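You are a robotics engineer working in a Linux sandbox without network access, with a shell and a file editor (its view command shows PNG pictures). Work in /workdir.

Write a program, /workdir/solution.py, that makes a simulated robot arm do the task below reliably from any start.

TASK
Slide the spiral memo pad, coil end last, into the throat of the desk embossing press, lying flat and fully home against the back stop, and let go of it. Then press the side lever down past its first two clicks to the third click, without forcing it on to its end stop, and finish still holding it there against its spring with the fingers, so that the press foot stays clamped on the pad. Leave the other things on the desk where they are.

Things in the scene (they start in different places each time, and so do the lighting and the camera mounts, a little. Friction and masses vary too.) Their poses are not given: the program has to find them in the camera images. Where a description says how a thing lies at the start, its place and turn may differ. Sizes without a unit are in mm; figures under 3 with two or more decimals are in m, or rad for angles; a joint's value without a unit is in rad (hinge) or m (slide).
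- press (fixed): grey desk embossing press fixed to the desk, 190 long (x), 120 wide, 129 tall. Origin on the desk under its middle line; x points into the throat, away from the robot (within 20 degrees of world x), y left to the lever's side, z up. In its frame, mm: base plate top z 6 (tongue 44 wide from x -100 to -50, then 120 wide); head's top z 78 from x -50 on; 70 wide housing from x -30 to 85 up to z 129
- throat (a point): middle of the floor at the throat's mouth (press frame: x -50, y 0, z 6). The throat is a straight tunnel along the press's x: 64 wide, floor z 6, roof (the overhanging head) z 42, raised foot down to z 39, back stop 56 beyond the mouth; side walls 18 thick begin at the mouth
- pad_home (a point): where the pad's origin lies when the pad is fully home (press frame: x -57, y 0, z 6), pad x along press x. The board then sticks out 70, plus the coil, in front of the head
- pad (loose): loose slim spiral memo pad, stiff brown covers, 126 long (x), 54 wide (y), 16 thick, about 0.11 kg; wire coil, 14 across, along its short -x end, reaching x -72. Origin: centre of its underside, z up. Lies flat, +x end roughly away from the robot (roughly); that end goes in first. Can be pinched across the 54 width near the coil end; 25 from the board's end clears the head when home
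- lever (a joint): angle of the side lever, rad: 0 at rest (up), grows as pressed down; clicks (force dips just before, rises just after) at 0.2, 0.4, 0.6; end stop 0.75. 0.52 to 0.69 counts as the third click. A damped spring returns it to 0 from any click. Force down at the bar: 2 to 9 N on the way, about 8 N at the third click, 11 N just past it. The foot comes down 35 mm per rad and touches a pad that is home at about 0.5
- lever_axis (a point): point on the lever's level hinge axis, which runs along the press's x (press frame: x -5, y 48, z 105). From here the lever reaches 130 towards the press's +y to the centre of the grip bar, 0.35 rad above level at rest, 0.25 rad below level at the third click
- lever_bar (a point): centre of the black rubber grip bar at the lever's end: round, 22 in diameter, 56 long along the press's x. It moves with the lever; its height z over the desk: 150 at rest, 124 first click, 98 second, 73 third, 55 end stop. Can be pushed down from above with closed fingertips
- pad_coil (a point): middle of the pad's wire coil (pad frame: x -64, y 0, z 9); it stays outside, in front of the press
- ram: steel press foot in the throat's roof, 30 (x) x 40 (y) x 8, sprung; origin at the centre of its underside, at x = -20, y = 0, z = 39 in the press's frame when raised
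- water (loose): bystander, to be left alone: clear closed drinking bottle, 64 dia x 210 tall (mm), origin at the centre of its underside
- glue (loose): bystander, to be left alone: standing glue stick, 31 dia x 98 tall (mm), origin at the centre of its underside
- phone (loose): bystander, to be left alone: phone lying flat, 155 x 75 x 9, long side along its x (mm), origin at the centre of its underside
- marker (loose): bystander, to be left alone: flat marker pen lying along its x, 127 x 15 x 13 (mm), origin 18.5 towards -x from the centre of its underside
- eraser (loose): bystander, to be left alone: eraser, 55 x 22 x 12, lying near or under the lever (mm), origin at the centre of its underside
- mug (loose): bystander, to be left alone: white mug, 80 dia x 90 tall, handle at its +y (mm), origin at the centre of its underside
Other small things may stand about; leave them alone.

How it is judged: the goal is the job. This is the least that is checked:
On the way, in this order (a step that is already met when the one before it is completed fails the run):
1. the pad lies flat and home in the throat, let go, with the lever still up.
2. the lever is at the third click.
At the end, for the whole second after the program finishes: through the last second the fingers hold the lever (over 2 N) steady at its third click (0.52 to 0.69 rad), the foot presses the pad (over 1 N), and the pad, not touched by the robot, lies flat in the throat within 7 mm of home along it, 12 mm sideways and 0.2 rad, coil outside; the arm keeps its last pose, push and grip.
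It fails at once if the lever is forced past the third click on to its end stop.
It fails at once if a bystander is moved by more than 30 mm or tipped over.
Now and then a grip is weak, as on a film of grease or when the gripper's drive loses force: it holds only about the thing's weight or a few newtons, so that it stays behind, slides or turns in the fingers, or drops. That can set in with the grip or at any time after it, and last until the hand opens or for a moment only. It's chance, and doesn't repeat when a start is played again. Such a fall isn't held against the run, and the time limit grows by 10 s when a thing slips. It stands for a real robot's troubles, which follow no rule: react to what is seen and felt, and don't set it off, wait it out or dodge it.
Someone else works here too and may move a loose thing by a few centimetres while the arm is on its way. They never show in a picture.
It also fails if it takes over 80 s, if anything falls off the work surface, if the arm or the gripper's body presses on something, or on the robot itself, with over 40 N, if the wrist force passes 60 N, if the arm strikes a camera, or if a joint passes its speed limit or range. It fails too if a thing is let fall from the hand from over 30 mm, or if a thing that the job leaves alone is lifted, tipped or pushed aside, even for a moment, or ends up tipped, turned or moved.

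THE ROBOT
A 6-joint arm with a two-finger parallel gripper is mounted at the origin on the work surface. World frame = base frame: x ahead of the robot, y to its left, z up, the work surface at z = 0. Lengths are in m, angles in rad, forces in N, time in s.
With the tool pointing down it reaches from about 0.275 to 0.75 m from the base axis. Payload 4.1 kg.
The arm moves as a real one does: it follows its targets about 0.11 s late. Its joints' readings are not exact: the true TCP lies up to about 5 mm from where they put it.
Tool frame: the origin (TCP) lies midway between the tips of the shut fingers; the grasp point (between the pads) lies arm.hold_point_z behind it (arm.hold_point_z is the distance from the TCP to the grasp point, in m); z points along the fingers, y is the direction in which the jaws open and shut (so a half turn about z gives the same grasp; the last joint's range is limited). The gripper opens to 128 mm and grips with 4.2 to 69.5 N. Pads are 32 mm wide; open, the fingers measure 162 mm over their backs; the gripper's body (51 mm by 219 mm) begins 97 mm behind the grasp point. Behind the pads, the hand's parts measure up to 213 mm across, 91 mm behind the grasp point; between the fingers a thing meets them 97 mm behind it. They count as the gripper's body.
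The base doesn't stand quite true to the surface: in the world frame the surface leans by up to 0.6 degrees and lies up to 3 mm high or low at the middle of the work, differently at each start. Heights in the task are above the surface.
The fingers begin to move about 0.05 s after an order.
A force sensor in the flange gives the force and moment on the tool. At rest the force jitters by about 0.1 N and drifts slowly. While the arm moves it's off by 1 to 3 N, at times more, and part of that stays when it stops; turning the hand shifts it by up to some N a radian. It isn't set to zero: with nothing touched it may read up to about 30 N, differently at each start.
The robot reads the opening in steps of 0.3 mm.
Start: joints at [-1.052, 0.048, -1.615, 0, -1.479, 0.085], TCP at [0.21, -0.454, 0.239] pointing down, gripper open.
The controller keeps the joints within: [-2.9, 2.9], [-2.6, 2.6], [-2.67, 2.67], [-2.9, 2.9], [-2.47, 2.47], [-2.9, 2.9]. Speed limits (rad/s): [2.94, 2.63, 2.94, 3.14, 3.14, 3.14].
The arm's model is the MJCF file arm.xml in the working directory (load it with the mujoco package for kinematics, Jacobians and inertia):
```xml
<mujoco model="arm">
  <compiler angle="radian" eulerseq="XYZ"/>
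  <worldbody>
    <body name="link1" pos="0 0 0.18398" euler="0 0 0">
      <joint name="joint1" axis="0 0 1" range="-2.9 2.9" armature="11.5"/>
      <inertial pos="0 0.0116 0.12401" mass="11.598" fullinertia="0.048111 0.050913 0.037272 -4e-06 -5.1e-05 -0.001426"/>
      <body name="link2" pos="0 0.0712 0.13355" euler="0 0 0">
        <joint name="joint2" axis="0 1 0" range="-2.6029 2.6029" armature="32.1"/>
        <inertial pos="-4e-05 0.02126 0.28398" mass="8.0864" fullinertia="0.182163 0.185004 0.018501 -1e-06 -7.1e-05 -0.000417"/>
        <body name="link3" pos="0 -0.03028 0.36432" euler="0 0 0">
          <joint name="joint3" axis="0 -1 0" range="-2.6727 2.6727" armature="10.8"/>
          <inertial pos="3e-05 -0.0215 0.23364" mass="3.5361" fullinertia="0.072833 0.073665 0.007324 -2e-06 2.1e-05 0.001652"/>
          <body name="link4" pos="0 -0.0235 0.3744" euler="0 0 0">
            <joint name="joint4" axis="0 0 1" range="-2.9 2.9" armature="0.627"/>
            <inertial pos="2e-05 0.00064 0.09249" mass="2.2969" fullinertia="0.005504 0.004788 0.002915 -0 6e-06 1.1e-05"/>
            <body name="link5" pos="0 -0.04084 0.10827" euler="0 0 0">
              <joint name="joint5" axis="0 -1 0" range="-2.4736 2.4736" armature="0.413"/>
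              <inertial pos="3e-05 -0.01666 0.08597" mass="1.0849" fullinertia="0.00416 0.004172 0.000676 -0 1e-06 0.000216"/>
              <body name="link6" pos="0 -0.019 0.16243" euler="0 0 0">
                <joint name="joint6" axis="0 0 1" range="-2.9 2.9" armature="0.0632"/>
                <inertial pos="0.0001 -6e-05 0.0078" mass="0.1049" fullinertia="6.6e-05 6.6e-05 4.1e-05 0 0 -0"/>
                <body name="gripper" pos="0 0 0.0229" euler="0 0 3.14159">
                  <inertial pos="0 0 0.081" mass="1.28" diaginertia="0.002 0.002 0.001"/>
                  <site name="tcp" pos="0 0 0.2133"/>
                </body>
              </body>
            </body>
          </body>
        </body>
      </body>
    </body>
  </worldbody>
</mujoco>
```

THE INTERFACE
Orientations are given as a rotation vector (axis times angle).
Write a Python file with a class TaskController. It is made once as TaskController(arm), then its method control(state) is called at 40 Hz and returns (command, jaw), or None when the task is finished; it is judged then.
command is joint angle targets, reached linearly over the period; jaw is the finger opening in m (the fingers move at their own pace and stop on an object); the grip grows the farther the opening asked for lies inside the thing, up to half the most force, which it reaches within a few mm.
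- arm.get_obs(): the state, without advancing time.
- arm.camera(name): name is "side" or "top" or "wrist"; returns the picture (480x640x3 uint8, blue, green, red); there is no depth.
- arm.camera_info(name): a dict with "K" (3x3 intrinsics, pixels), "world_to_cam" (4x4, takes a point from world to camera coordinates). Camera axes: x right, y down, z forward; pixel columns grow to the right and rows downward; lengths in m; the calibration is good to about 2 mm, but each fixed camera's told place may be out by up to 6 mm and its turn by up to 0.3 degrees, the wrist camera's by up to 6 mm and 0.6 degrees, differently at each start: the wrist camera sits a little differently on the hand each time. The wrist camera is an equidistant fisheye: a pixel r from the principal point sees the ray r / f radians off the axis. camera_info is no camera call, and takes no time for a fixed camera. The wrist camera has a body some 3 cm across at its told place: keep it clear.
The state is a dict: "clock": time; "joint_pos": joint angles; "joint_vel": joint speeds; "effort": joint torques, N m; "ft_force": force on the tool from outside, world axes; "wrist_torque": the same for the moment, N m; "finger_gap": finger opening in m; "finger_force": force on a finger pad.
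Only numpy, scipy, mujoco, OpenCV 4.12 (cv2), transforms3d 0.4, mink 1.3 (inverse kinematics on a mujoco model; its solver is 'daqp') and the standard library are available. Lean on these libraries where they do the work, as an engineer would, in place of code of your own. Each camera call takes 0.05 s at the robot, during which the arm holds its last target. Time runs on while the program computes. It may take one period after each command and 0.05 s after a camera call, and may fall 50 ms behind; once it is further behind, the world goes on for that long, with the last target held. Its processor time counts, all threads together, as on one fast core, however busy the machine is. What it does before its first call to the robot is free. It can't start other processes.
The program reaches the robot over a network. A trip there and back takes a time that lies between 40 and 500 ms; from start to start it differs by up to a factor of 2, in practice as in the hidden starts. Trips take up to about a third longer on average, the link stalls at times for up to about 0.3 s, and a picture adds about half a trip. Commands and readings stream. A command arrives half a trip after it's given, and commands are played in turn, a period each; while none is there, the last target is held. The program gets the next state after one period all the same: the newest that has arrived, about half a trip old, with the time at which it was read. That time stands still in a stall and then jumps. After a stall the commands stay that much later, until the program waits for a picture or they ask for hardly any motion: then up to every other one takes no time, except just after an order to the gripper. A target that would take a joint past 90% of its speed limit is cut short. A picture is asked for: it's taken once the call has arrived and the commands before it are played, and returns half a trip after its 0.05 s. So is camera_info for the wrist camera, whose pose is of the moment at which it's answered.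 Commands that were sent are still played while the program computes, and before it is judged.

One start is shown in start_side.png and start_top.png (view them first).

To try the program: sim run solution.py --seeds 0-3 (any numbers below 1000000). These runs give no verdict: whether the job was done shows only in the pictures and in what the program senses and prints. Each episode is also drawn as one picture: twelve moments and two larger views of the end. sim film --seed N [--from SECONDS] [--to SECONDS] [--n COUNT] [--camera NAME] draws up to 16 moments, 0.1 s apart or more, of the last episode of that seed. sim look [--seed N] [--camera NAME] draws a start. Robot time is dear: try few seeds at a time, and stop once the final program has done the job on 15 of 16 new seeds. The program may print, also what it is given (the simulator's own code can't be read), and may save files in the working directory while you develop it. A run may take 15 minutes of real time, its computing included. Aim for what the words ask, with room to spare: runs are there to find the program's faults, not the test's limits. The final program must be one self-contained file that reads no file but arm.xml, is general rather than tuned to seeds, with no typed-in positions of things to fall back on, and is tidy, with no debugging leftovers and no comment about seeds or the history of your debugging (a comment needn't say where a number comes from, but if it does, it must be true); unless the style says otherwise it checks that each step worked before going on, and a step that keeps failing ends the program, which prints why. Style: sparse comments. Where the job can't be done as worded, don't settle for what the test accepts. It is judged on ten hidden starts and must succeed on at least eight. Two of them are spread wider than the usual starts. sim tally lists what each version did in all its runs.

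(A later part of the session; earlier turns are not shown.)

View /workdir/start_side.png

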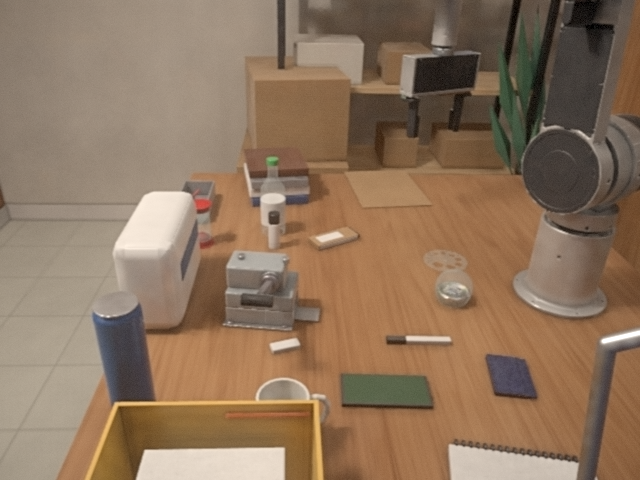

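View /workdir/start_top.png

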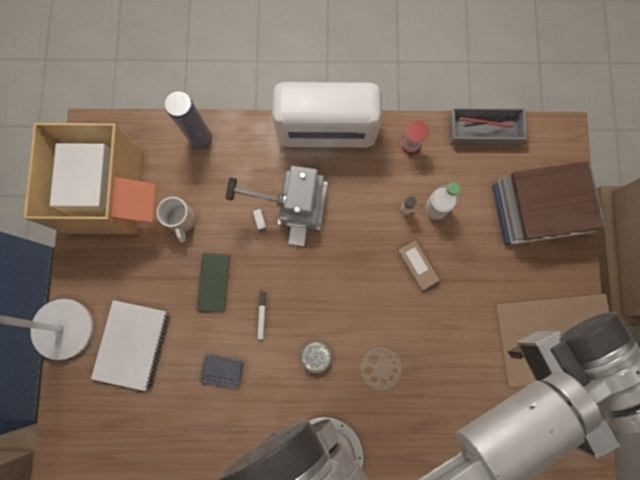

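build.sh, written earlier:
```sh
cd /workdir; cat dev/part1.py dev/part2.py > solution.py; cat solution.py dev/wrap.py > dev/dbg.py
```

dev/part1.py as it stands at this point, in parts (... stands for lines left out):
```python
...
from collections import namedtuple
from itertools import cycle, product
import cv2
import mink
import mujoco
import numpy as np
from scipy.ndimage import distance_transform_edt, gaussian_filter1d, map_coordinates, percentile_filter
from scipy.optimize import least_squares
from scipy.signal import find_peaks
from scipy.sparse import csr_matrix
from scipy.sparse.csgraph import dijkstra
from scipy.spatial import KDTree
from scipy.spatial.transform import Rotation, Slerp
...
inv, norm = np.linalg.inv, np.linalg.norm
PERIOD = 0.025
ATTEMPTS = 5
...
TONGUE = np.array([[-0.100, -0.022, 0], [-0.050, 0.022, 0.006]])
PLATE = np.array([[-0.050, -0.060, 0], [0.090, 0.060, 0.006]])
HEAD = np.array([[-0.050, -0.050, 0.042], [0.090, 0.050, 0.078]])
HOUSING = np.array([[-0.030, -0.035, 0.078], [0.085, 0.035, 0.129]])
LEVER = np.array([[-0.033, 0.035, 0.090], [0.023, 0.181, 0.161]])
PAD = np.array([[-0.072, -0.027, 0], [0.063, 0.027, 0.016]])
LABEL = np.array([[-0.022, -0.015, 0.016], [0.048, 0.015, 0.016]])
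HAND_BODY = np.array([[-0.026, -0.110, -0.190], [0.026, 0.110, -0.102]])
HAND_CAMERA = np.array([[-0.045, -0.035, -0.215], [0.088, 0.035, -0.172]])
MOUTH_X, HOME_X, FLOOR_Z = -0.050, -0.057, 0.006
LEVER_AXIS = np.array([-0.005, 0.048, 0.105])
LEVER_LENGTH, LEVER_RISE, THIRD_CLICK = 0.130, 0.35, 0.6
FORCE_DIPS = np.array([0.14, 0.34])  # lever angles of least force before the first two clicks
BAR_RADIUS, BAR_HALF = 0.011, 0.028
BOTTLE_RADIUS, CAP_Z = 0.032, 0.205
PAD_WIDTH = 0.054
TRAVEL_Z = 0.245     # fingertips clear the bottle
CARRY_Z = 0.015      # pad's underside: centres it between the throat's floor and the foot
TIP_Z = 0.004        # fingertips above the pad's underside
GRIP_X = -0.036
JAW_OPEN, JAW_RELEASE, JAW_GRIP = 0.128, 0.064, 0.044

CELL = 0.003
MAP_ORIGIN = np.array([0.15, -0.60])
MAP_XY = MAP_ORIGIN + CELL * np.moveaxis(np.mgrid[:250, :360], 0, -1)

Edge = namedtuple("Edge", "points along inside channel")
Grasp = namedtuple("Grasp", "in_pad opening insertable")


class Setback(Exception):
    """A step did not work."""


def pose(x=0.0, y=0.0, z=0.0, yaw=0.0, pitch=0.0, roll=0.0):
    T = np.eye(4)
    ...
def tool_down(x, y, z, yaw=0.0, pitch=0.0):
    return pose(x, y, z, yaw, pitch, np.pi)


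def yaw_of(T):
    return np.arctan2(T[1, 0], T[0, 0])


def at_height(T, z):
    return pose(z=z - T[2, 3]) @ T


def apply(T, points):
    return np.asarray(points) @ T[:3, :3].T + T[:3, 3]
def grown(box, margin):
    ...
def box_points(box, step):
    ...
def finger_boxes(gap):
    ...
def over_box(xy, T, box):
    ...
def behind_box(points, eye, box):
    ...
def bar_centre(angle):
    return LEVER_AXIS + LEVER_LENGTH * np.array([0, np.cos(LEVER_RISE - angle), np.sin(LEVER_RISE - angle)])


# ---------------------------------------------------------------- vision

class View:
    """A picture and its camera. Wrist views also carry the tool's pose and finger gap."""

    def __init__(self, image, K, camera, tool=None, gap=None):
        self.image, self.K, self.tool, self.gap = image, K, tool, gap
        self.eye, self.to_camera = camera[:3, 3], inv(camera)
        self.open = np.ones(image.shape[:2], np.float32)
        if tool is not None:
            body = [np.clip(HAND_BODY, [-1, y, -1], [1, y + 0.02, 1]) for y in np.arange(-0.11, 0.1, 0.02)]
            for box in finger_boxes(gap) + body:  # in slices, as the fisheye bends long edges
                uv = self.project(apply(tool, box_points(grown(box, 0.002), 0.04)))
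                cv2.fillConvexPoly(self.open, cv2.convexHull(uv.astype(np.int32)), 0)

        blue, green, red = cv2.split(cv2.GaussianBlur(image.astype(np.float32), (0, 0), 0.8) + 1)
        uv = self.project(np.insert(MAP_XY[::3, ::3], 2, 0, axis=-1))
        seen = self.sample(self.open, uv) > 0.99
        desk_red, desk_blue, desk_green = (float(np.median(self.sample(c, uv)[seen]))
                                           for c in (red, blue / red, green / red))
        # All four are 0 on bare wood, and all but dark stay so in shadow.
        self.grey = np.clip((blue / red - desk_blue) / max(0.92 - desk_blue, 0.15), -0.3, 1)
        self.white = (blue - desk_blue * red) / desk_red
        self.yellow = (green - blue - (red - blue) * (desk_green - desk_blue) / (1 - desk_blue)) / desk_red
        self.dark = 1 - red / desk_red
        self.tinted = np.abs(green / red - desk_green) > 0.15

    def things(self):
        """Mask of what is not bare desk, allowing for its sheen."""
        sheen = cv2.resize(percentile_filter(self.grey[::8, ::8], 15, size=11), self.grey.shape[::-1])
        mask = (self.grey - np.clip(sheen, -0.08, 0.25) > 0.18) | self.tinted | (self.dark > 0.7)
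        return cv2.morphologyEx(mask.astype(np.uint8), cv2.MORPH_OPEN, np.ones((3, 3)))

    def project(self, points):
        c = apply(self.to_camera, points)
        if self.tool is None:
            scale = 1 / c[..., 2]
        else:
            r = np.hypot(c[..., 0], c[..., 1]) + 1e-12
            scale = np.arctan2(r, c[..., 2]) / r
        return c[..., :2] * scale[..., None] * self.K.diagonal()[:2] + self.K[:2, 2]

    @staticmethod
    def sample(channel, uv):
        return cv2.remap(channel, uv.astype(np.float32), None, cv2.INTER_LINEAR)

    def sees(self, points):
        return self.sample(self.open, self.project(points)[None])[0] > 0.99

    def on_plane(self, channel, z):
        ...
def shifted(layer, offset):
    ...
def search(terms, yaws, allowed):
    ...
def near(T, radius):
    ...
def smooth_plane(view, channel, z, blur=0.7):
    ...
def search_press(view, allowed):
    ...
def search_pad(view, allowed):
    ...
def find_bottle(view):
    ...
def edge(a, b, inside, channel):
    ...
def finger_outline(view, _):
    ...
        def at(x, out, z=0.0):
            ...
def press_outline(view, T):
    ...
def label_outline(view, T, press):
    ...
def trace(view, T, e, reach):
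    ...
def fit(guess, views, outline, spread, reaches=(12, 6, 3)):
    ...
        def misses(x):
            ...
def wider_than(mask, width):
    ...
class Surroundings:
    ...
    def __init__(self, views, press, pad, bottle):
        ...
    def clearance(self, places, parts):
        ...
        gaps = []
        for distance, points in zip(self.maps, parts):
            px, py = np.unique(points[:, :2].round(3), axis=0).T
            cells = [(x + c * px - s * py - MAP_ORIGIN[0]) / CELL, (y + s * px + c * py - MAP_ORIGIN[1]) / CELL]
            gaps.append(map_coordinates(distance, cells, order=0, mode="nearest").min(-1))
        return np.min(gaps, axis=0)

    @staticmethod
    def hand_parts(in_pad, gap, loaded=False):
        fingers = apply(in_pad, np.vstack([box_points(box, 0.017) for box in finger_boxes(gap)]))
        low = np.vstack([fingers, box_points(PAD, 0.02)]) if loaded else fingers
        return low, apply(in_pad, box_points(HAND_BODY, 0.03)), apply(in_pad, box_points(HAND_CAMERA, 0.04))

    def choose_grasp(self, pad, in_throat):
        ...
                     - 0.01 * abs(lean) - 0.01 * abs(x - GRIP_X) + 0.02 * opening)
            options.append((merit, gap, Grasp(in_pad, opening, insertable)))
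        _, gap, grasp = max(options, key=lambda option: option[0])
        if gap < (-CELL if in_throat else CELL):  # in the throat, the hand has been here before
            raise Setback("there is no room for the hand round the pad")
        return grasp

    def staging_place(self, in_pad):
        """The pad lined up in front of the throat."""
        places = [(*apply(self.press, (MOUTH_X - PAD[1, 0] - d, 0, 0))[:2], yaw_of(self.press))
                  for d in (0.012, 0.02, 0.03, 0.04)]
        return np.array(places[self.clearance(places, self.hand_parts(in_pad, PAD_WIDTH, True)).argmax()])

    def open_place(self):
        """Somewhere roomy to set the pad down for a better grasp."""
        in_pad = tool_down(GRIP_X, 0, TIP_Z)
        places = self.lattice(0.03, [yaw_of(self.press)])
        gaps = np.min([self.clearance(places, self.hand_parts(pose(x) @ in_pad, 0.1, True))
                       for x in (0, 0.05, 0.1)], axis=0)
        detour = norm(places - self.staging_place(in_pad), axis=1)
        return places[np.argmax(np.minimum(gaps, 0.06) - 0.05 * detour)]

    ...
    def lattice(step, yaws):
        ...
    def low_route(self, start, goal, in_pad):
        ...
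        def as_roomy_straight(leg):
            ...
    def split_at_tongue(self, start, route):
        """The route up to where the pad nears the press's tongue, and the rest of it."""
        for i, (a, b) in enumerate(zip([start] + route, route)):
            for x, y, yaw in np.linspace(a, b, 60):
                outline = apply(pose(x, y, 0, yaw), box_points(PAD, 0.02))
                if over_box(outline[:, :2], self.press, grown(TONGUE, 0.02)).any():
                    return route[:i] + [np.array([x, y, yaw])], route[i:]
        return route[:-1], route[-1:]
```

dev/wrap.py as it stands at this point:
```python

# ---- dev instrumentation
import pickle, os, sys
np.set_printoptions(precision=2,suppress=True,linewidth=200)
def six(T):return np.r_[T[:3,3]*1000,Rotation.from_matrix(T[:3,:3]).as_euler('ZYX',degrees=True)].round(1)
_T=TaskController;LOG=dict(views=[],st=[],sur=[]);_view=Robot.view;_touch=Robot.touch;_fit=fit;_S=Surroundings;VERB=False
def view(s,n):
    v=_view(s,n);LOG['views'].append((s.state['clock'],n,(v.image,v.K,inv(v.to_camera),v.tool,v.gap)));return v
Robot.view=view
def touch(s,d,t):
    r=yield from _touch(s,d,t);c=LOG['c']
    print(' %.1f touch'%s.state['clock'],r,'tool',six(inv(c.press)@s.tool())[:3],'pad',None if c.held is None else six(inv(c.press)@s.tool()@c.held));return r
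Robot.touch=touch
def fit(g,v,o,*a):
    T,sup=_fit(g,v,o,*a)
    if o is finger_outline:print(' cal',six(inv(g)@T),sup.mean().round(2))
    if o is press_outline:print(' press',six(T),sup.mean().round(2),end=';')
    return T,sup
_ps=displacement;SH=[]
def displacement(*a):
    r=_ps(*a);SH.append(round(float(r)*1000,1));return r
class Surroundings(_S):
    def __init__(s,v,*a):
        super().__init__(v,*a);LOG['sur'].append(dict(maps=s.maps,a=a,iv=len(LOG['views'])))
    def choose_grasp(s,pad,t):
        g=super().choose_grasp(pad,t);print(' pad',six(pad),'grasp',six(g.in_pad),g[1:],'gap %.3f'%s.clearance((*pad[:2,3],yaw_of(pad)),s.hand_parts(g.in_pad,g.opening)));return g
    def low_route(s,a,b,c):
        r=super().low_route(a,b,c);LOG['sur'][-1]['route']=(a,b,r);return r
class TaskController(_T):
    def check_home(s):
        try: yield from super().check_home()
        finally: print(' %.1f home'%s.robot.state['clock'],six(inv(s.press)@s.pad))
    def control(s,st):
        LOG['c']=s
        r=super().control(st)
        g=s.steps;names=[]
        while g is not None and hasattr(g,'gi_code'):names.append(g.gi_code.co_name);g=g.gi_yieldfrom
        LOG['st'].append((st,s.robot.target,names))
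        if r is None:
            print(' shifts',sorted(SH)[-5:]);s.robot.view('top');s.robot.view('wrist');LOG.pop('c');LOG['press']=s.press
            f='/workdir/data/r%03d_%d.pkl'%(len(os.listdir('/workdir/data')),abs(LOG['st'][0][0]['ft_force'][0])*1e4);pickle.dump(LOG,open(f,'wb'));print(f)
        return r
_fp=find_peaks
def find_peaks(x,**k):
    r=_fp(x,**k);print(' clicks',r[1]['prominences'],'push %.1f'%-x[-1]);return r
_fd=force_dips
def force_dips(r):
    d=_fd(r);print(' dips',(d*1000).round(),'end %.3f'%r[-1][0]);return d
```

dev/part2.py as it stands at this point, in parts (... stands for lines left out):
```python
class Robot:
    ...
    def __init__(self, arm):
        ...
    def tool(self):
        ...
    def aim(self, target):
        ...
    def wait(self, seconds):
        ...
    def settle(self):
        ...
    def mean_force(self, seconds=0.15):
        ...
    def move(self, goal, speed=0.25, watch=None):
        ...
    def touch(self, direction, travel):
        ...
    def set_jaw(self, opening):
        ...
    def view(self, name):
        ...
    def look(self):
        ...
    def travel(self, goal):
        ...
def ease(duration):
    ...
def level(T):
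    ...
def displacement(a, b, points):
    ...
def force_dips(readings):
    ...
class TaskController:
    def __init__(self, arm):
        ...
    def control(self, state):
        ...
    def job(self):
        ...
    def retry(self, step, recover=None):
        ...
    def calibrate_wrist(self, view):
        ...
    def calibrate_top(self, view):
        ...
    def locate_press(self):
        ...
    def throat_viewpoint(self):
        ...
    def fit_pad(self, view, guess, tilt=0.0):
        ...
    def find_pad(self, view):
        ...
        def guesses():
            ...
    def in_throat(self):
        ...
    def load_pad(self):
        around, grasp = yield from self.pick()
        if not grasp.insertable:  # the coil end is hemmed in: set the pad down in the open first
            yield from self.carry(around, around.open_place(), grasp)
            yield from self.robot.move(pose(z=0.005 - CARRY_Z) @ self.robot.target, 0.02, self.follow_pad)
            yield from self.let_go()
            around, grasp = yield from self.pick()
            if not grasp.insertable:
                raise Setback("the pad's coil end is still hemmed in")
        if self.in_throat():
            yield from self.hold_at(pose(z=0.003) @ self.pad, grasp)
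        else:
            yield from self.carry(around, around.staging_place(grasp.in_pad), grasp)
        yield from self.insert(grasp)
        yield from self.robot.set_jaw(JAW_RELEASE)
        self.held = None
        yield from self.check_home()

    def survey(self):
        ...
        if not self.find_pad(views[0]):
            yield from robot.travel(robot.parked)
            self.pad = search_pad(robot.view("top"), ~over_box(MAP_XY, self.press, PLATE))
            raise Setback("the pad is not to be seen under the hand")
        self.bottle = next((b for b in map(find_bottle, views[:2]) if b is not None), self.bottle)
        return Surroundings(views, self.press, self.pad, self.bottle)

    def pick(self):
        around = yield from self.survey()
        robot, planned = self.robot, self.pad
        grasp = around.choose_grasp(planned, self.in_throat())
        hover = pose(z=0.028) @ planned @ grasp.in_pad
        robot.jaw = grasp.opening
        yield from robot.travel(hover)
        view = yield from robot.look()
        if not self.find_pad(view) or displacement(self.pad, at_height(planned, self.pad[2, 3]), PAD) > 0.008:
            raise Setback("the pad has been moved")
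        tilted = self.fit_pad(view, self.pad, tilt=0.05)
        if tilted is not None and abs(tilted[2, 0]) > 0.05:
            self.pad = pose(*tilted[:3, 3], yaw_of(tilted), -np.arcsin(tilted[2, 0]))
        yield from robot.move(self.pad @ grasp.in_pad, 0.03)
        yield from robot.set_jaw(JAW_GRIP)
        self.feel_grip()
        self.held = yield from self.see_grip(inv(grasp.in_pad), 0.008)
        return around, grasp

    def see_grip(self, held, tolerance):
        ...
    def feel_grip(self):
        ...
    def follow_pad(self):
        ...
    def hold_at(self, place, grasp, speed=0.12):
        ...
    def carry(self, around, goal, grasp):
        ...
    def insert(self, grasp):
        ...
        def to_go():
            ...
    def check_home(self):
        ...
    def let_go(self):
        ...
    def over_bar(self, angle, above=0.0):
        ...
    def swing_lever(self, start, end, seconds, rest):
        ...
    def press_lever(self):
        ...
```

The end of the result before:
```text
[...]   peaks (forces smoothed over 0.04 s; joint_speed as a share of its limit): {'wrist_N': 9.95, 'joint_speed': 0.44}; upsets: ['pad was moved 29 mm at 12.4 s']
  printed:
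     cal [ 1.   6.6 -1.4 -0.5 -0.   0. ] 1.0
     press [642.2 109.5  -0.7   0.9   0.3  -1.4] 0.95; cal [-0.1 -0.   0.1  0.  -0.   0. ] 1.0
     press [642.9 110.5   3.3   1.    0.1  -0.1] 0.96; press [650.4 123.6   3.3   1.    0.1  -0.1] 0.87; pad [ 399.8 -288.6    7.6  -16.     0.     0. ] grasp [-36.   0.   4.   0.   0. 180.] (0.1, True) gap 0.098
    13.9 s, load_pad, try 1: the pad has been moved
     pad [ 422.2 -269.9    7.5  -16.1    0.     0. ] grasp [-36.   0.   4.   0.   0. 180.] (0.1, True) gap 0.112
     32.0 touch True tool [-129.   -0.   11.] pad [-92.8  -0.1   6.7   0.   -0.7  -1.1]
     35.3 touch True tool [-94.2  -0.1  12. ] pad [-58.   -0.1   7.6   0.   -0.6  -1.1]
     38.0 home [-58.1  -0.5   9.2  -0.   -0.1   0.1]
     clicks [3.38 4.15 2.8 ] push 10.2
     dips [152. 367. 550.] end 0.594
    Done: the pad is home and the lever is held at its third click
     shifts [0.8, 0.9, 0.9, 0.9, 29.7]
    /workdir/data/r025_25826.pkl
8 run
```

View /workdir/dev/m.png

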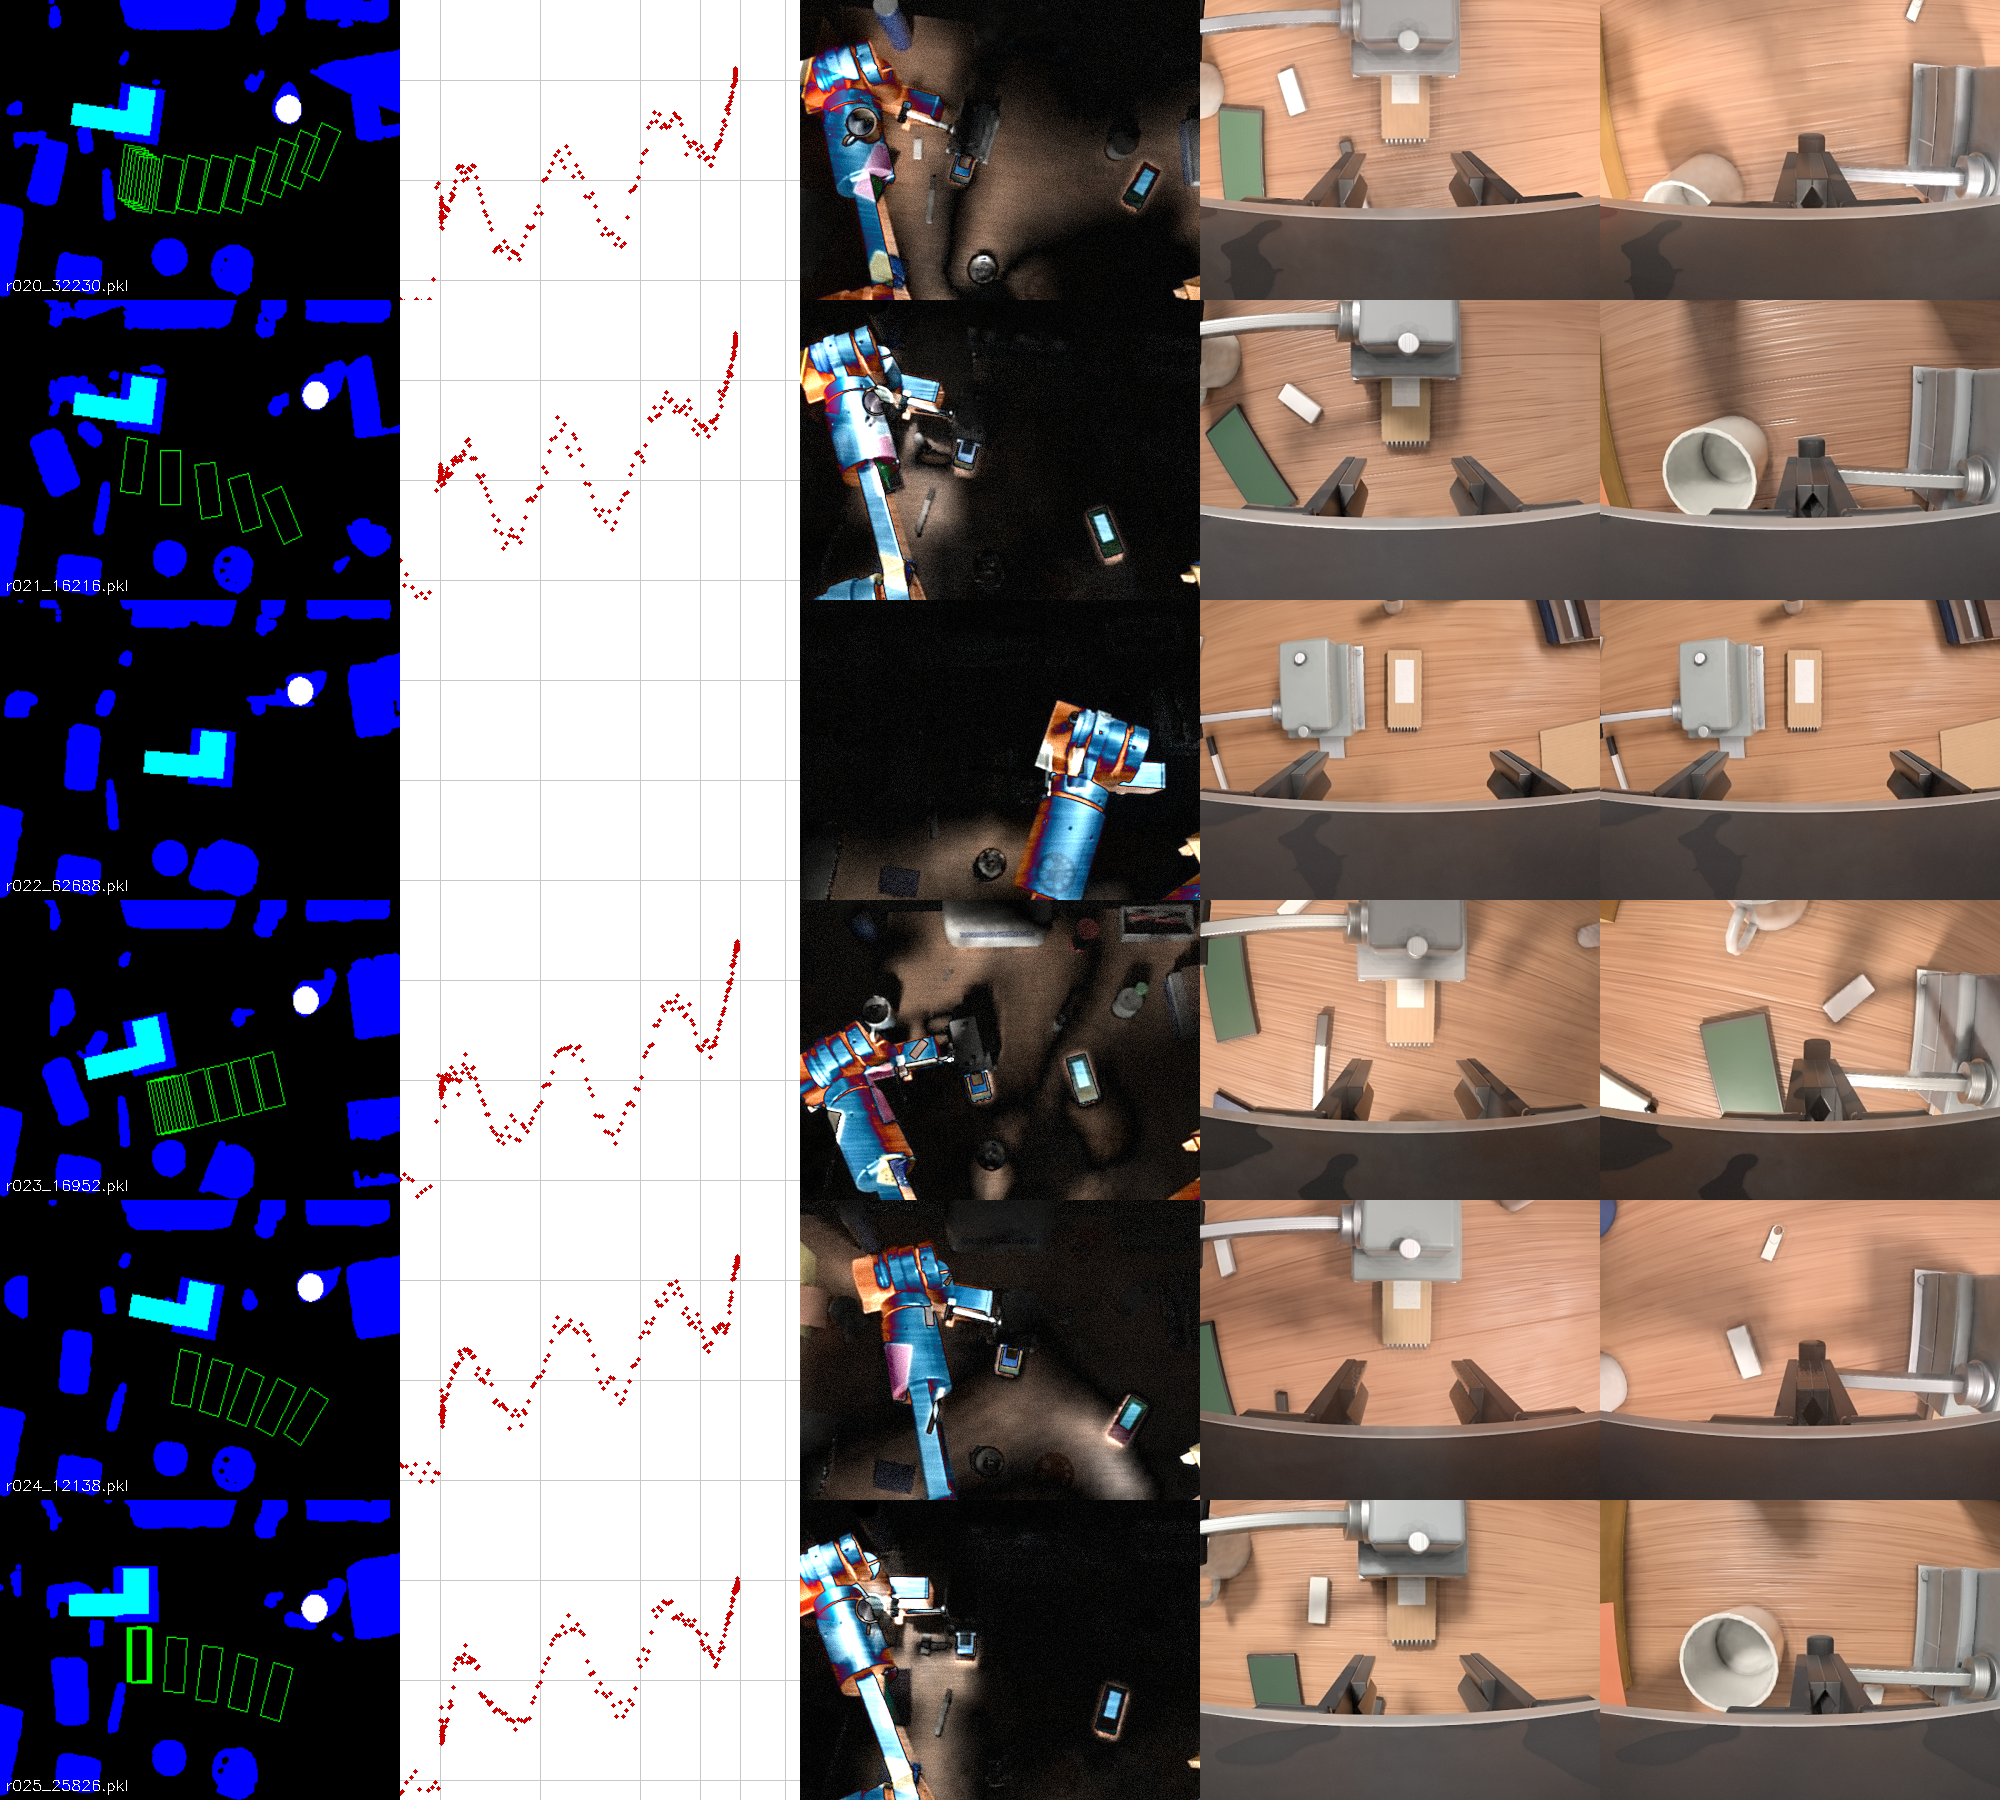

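```bash
cd /workdir; python - <<'E'
def rep(s,a,b):
    assert s.count(a)==1,a
    return s.replace(a,b)
s=open('dev/part1.py').read()
s=rep(s,'Grasp = namedtuple("Grasp", "in_pad opening insertable")','Grasp = namedtuple("Grasp", "in_pad opening room")\nNudge = namedtuple("Nudge", "in_pad shift")')
a=s.index("    def choose_grasp");b=s.index("    def staging_place")
s=s[:a]+'''    def over_tongue(self, points, margin):
        return over_box(points[:, :2], self.press, grown(TONGUE, margin)).any()

    def choose_grasp(self, pad):
        """A pinch near the coil: upright and wide open if there is room, else leaning back or narrower."""
        options = []
        for x, lean, opening in product((GRIP_X, -0.046, -0.024), (0, 0.26), (0.1, 0.085, 0.072, JAW_RELEASE)):
            in_pad = tool_down(x, 0, TIP_Z + 0.014 * lean, pitch=-lean)
            parts = self.hand_parts(in_pad, opening)
            fingers = apply(pad, parts[0])
            if self.over_tongue(fingers, 0.004):
                in_pad[2, 3] += max(0, self.press[2, 3] + FLOOR_Z + 0.003 - fingers[:, 2].min())
            room = self.clearance(place_of(pad), parts)
            merit = min(room, 0.014) + 0.2 * min(room, 0.03) - 0.01 * (lean + abs(x - GRIP_X)) + 0.02 * opening
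            options.append((merit, Grasp(in_pad, opening, room)))
        return max(options, key=lambda option: option[0])[1]

    def choose_nudge(self, pad):
        """A push with shut fingers, the hand's body along the pad, that makes room for a grasp."""
        grasp_parts, options = self.hand_parts(tool_down(GRIP_X, 0, TIP_Z), 0.085), []
        body = box_points(PAD, 0.02)
        for dx, dy, turn in ((-1, 0, 1), (-1, 0, -1), (1, 0, 1), (1, 0, -1), (0, 1, 1), (0, -1, -1)):
            if abs(yaw_of(pad) + turn * np.pi / 2 - np.arctan2(pad[1, 3], pad[0, 3])) > 2.3:
                continue  # too near the last joint's limit
            direction = np.array([dx, dy, 0])
            x, y, _ = direction * (min(PAD @ direction) - 0.025)
            in_pad = tool_down(x, y, TIP_Z + 0.001, turn * np.pi / 2)
            hand = self.hand_parts(in_pad, 0)
            least, pad_room = 0.02, min(self.clearance(place_of(pad), [body]) - CELL, 0.01)
            for distance in np.arange(0, 0.2, 0.01):
                T = pad @ pose(*(distance * direction))
                place = place_of(T)
                least = min(least, self.clearance(place, hand))
                if (least < 0.006 or self.clearance(place, [body]) < pad_room or not 0.36 < norm(place[:2]) < 0.76
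                        or self.over_tongue(apply(T, np.vstack([body, hand[0]])), 0.006)):
                    break
                room = self.clearance(place, grasp_parts)
                if room > 0.015:
                    options.append((least + min(room, 0.03) - 0.05 * distance,
                                    Nudge(in_pad, pose(*((distance + 0.008) * direction)))))
        return max(options, key=lambda option: option[0])[1] if options else None

'''+s[b:]
a=s.index("    def open_place");b=s.index("    @staticmethod\n    def lattice")
s=s[:a]+s[b:]
s=rep(s,'''                outline = apply(pose(x, y, 0, yaw), box_points(PAD, 0.02))
                if over_box(outline[:, :2], self.press, grown(TONGUE, 0.02)).any():
''','''                if self.over_tongue(apply(pose(x, y, 0, yaw), box_points(PAD, 0.02)), 0.02):
''')
s=rep(s,"def at_height(",'''def place_of(T):
    return np.array([*T[:2, 3], yaw_of(T)])


def at_height(''')
open('dev/part1.py','w').write(s)
s=open('dev/part2.py').read()
a=s.index("        around, grasp = yield from self.pick()");b=s.index("        if self.in_throat():")
s=s[:a]+'''        around = yield from self.survey()
        grasp = around.choose_grasp(self.pad)
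        if grasp.room < 0.009 and (nudge := around.choose_nudge(self.pad)):
            yield from self.approach(nudge.in_pad, 0.0)
            yield from self.robot.move(self.pad @ nudge.shift @ nudge.in_pad, 0.05)
            self.pad = self.pad @ nudge.shift
            around = yield from self.survey()
            grasp = around.choose_grasp(self.pad)
        if grasp.room < (-CELL if self.in_throat() else CELL):  # at the throat the hand has fitted before
            raise Setback("there is no room for the hand round the pad")
        yield from self.pick(grasp)
'''+s[b:]
a=s.index("    def pick(self)");b=s.index("        view = yield from robot.look()\n        if not self.find_pad(view) or")
s=s[:a]+'''    def approach(self, in_pad, opening):
        """Bring the hand to a pose in the pad's frame, with a last look from just above it."""
        robot, planned = self.robot, self.pad
        robot.jaw = opening
        yield from robot.travel(pose(z=0.028) @ planned @ in_pad)
'''+s[b:]
s=rep(s,'''        yield from robot.move(self.pad @ grasp.in_pad, 0.03)
        yield from robot.set_jaw(JAW_GRIP)
''','''        yield from robot.move(self.pad @ in_pad, 0.03)

    def pick(self, grasp):
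        yield from self.approach(grasp.in_pad, grasp.opening)
        yield from self.robot.set_jaw(JAW_GRIP)
''')
s=rep(s,"        return around, grasp\n","")
open('dev/part2.py','w').write(s)
s=open('dev/wrap.py').read()
s=s.replace("pad,t)","pad)")
open('dev/wrap.py','w').write(s)
E
sh dev/build.sh; sim run dev/dbg.py --seeds 102,38,90,18 | grep -v drawn; python dev/show.py $(ls -t data/r* | head -4|sort)
```

View /workdir/dev/m.png

```text
seed 102: stopped at 80.00 s: out of time (80.0 s, 2.27 s of it while the program computed)
  peaks (forces smoothed over 0.04 s; joint_speed as a share of its limit): {'wrist_N': 17.62, 'joint_speed': 0.52}; upsets: ['pad was moved 26 mm at 5.7 s']
  printed:
     cal [ 2.3  1.   4.7 -0.1 -0.   0. ] 1.0
     press [484.  -92.9  -3.9  -4.8   0.7  -0.5] 0.98; cal [ 0.  -0.1 -0.1  0.  -0.   0. ] 1.0
     press [484.2 -92.   -2.5  -4.8   0.5   0.3] 0.98; press [489.7 -83.5  -2.5  -4.8   0.5   0.3] 1.0; pad [ 487.1 -221.4   -3.1   -6.3    0.     0. ] grasp [-46.    0.    7.6   0.  -14.9 180. ] (0.1, np.float64(-0.003)) gap -0.003
     pad [ 402.7 -212.2   -3.3   -6.3    0.     0. ] grasp [-36.   0.   4.   0.   0. 180.] (0.1, np.float64(0.042)) gap 0.042
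     40.6 touch True tool [-128.9   -0.     9.2] pad [-93.    0.4   5.1   0.1   0.7   1.1]
    41.3 s, load_pad, try 1: the hand met something on its way
     42.9 touch True tool [-128.4   -0.1    8.9] pad [-92.5   0.4   4.8   0.1   0.7   1.1]
     pad [391.8 -86.3   2.2  -4.8   0.    0. ] grasp [-36.   0.   4.   0.   0. 180.] (0.1, np.float64(0.05636488268416781)) gap 0.056
     57.0 touch True tool [-128.3   -0.1    8.3] pad [-92.4  -0.    4.4   0.2   0.1  -0.4]
    57.5 s, load_pad, try 2: the hand met something on its way
     58.6 touch True tool [-128.7    0.     8.2] pad [-92.7   0.1   4.2   0.2   0.1  -0.4]
     pad [391.7 -86.3   2.5  -4.5   0.    0. ] grasp [-36.   0.   4.   0.   0. 180.] (0.1, np.float64(0.05408326913195984)) gap 0.054
     71.7 touch True tool [-128.4   -0.     8.6] pad [-92.4  -0.1   4.6   0.1   0.1  -0.7]
     74.6 touch True tool [-94.9   0.    9.6] pad [-58.9  -0.    5.5   0.1   0.2  -0.7]
     77.5 home [-58.8  -1.    4.8   0.   -0.5  -0.3]
seed 38: stopped at 37.46 s: the arm or the gripper's body pressed on something with over 40 N (arm upper on table_c0) (37.46 s, 2.37 s of it while the program computed)
  peaks (forces smoothed over 0.04 s; joint_speed as a share of its limit): {'wrist_N': 10.23, 'joint_speed': 1.01}; upsets: ['pad was moved 34 mm at 8.6 s']
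  printed:
     cal [-3.4  2.6 -2.   0.3 -0.   0. ] 1.0
     press [611.   51.1  -2.7   5.9   0.7  -1.1] 0.98; cal [-0. -0.  0. -0. -0.  0.] 1.0
     press [611.7  51.5  -0.2   5.7   0.2  -0.4] 0.98; press [614.7  58.7  -0.3   5.7   0.2  -0.4] 0.89; pad [ 627.1 -345.8    2.9   -1.9    0.     0. ] grasp [-36.   0.   4.   0.   0. 180.] (0.1, np.float64(-0.008485281374238571)) gap -0.008
    12.6 s, load_pad, try 1: the hand met something on its way
     pad [ 627.1 -345.7    3.5   -1.9    0.     0. ] grasp [-46.   0.   4.   0.   0. 180.] (0.1, np.float64(-0.008485281374238571)) gap -0.008
     pad [ 514.5 -341.3    2.2   -1.9    0.     0. ] grasp [-24.   0.   4.   0.   0. 180.] (0.085, np.float64(-0.008485281374238571)) gap -0.008
    28.9 s, load_pad, try 2: there is no room for the hand round the pad
     pad [ 514.5 -341.3    2.2   -1.8    0.     0. ] grasp [-24.   0.   4.   0.   0. 180.] (0.085, np.float64(-0.008485281374238571)) gap -0.008
seed 90: ran (44.5 s, 1.97 s of it while the program computed)
  peaks (forces smoothed over 0.04 s; joint_speed as a share of its limit): {'wrist_N': 12.67, 'joint_speed': 0.41}; upsets: ['pad was moved 30 mm at 8.0 s']
  printed:
     cal [-0.8  1.5  1.8 -0.2 -0.  -0. ] 1.0
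     press [504.9 -66.6  -0.1  -1.5  -0.1  -0.7] 0.98; cal [-0.   0.1  0.  -0.  -0.   0. ] 1.0
     press [505.1 -66.1   1.8  -1.4  -0.1  -0. ] 0.98; press [502.6 -64.5   1.8  -1.4  -0.1  -0. ] 1.0; pad [ 588.3 -308.9    7.6    5.9    0.     0. ] grasp [-36.   0.   4.   0.   0. 180.] (0.1, np.float64(0.04459820624195552)) gap 0.045
     26.3 touch True tool [-129.    -0.    10.4] pad [-92.8  -0.    6.3  -0.1  -1.6  -0.5]
     29.3 touch True tool [-94.6   0.   11.4] pad [-58.4  -0.    7.3  -0.1  -1.5  -0.5]
     32.0 home [-58.4  -0.5   9.   -0.1   0.1   0. ]
     clicks [3.19 3.43 4.01 2.15] push 10.4
     dips [158. 364. 549.] end 0.595
    Done: the pad is home and the lever is held at its third click
     shifts [1.2, 1.3, 1.4, 1.4, 1.4]
    /workdir/data/r026_25993.pkl
seed 18: stopped at 80.00 s: out of time (80.0 s, 2.5 s of it while the program computed)
  peaks (forces smoothed over 0.04 s; joint_speed as a share of its limit): {'wrist_N': 23.08, 'joint_speed': 0.71}; upsets: ['pad was moved 35 mm at 6.2 s']
  printed:
     cal [-4.   2.3 -4.4  0.4 -0.  -0. ] 1.0
     press [487.5 -73.9  -1.5 -12.1   0.   -0.8] 0.98; cal [-0.   0.  -0.1 -0.  -0.   0. ] 1.0
     press [487.9 -73.7  -0.5 -12.1  -0.1  -0.4] 0.91; press [487.2 -66.9  -0.6 -12.1  -0.1  -0.4] 1.0; pad [ 465.9 -192.4   -0.8  -11.7    0.     0. ] grasp [-46.    0.    7.6   0.  -14.9 180. ] (0.064, np.float64(0.012)) gap 0.012
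    20.1 s, load_pad, try 1: the pad has slipped in the fingers
     24.6 touch True tool [-150.9  -70.5   10.1] pad [-104.2  -70.4    1.7   -0.    -1.5    0.6]
     pad [ 370.8 -124.7    2.5  -15.9    0.     0. ] grasp [-24.   0.   4.   0.   0. 180.] (0.1, np.float64(0.036000000000000004)) gap 0.036
    36.4 s, load_pad, try 2: the pad has slipped in the fingers
     40.8 touch True tool [-143.5  -59.1    5.7] pad [-118.9  -60.5    2.3   -3.8   -2.3    1.5]
     pad [ 359.7 -111.    -0.6  -19.1    0.     0. ] grasp [-24.   0.   4.   0.   0. 180.] (0.072, np.float64(0.024)) gap 0.024
     56.6 touch True tool [-117.    -0.    10.5] pad [-92.9   0.2   6.7   0.    0.4   0.9]
    56.9 s, load_pad, try 3: the hand met something on its way
     57.6 touch True tool [-116.8    0.    10.5] pad [-92.7   0.2   6.7   0.    0.3   0.9]
     pad [396.9 -55.2   4.8 -12.1   0.    0. ] grasp [-36.   0.   4.   0.   0. 180.] (0.1, np.float64(0.055154328932550706)) gap 0.055
     71.0 touch True tool [-128.7    0.    10.2] pad [-92.6  -0.1   5.9   0.1  -1.2  -0.3]
    72.1 s, load_pad, try 4: the hand met something on its way
     73.5 touch True tool [-108.6   -0.1   10.5] pad [-72.6  -0.2   6.1   0.1  -1.1  -0.3]
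     pad [416.3 -59.5   4.6 -12.    0.    0. ] grasp [-36.   0.   4.   0.   0. 180.] (0.1, np.float64(0.042426406871192854)) gap 0.042
4 run
```

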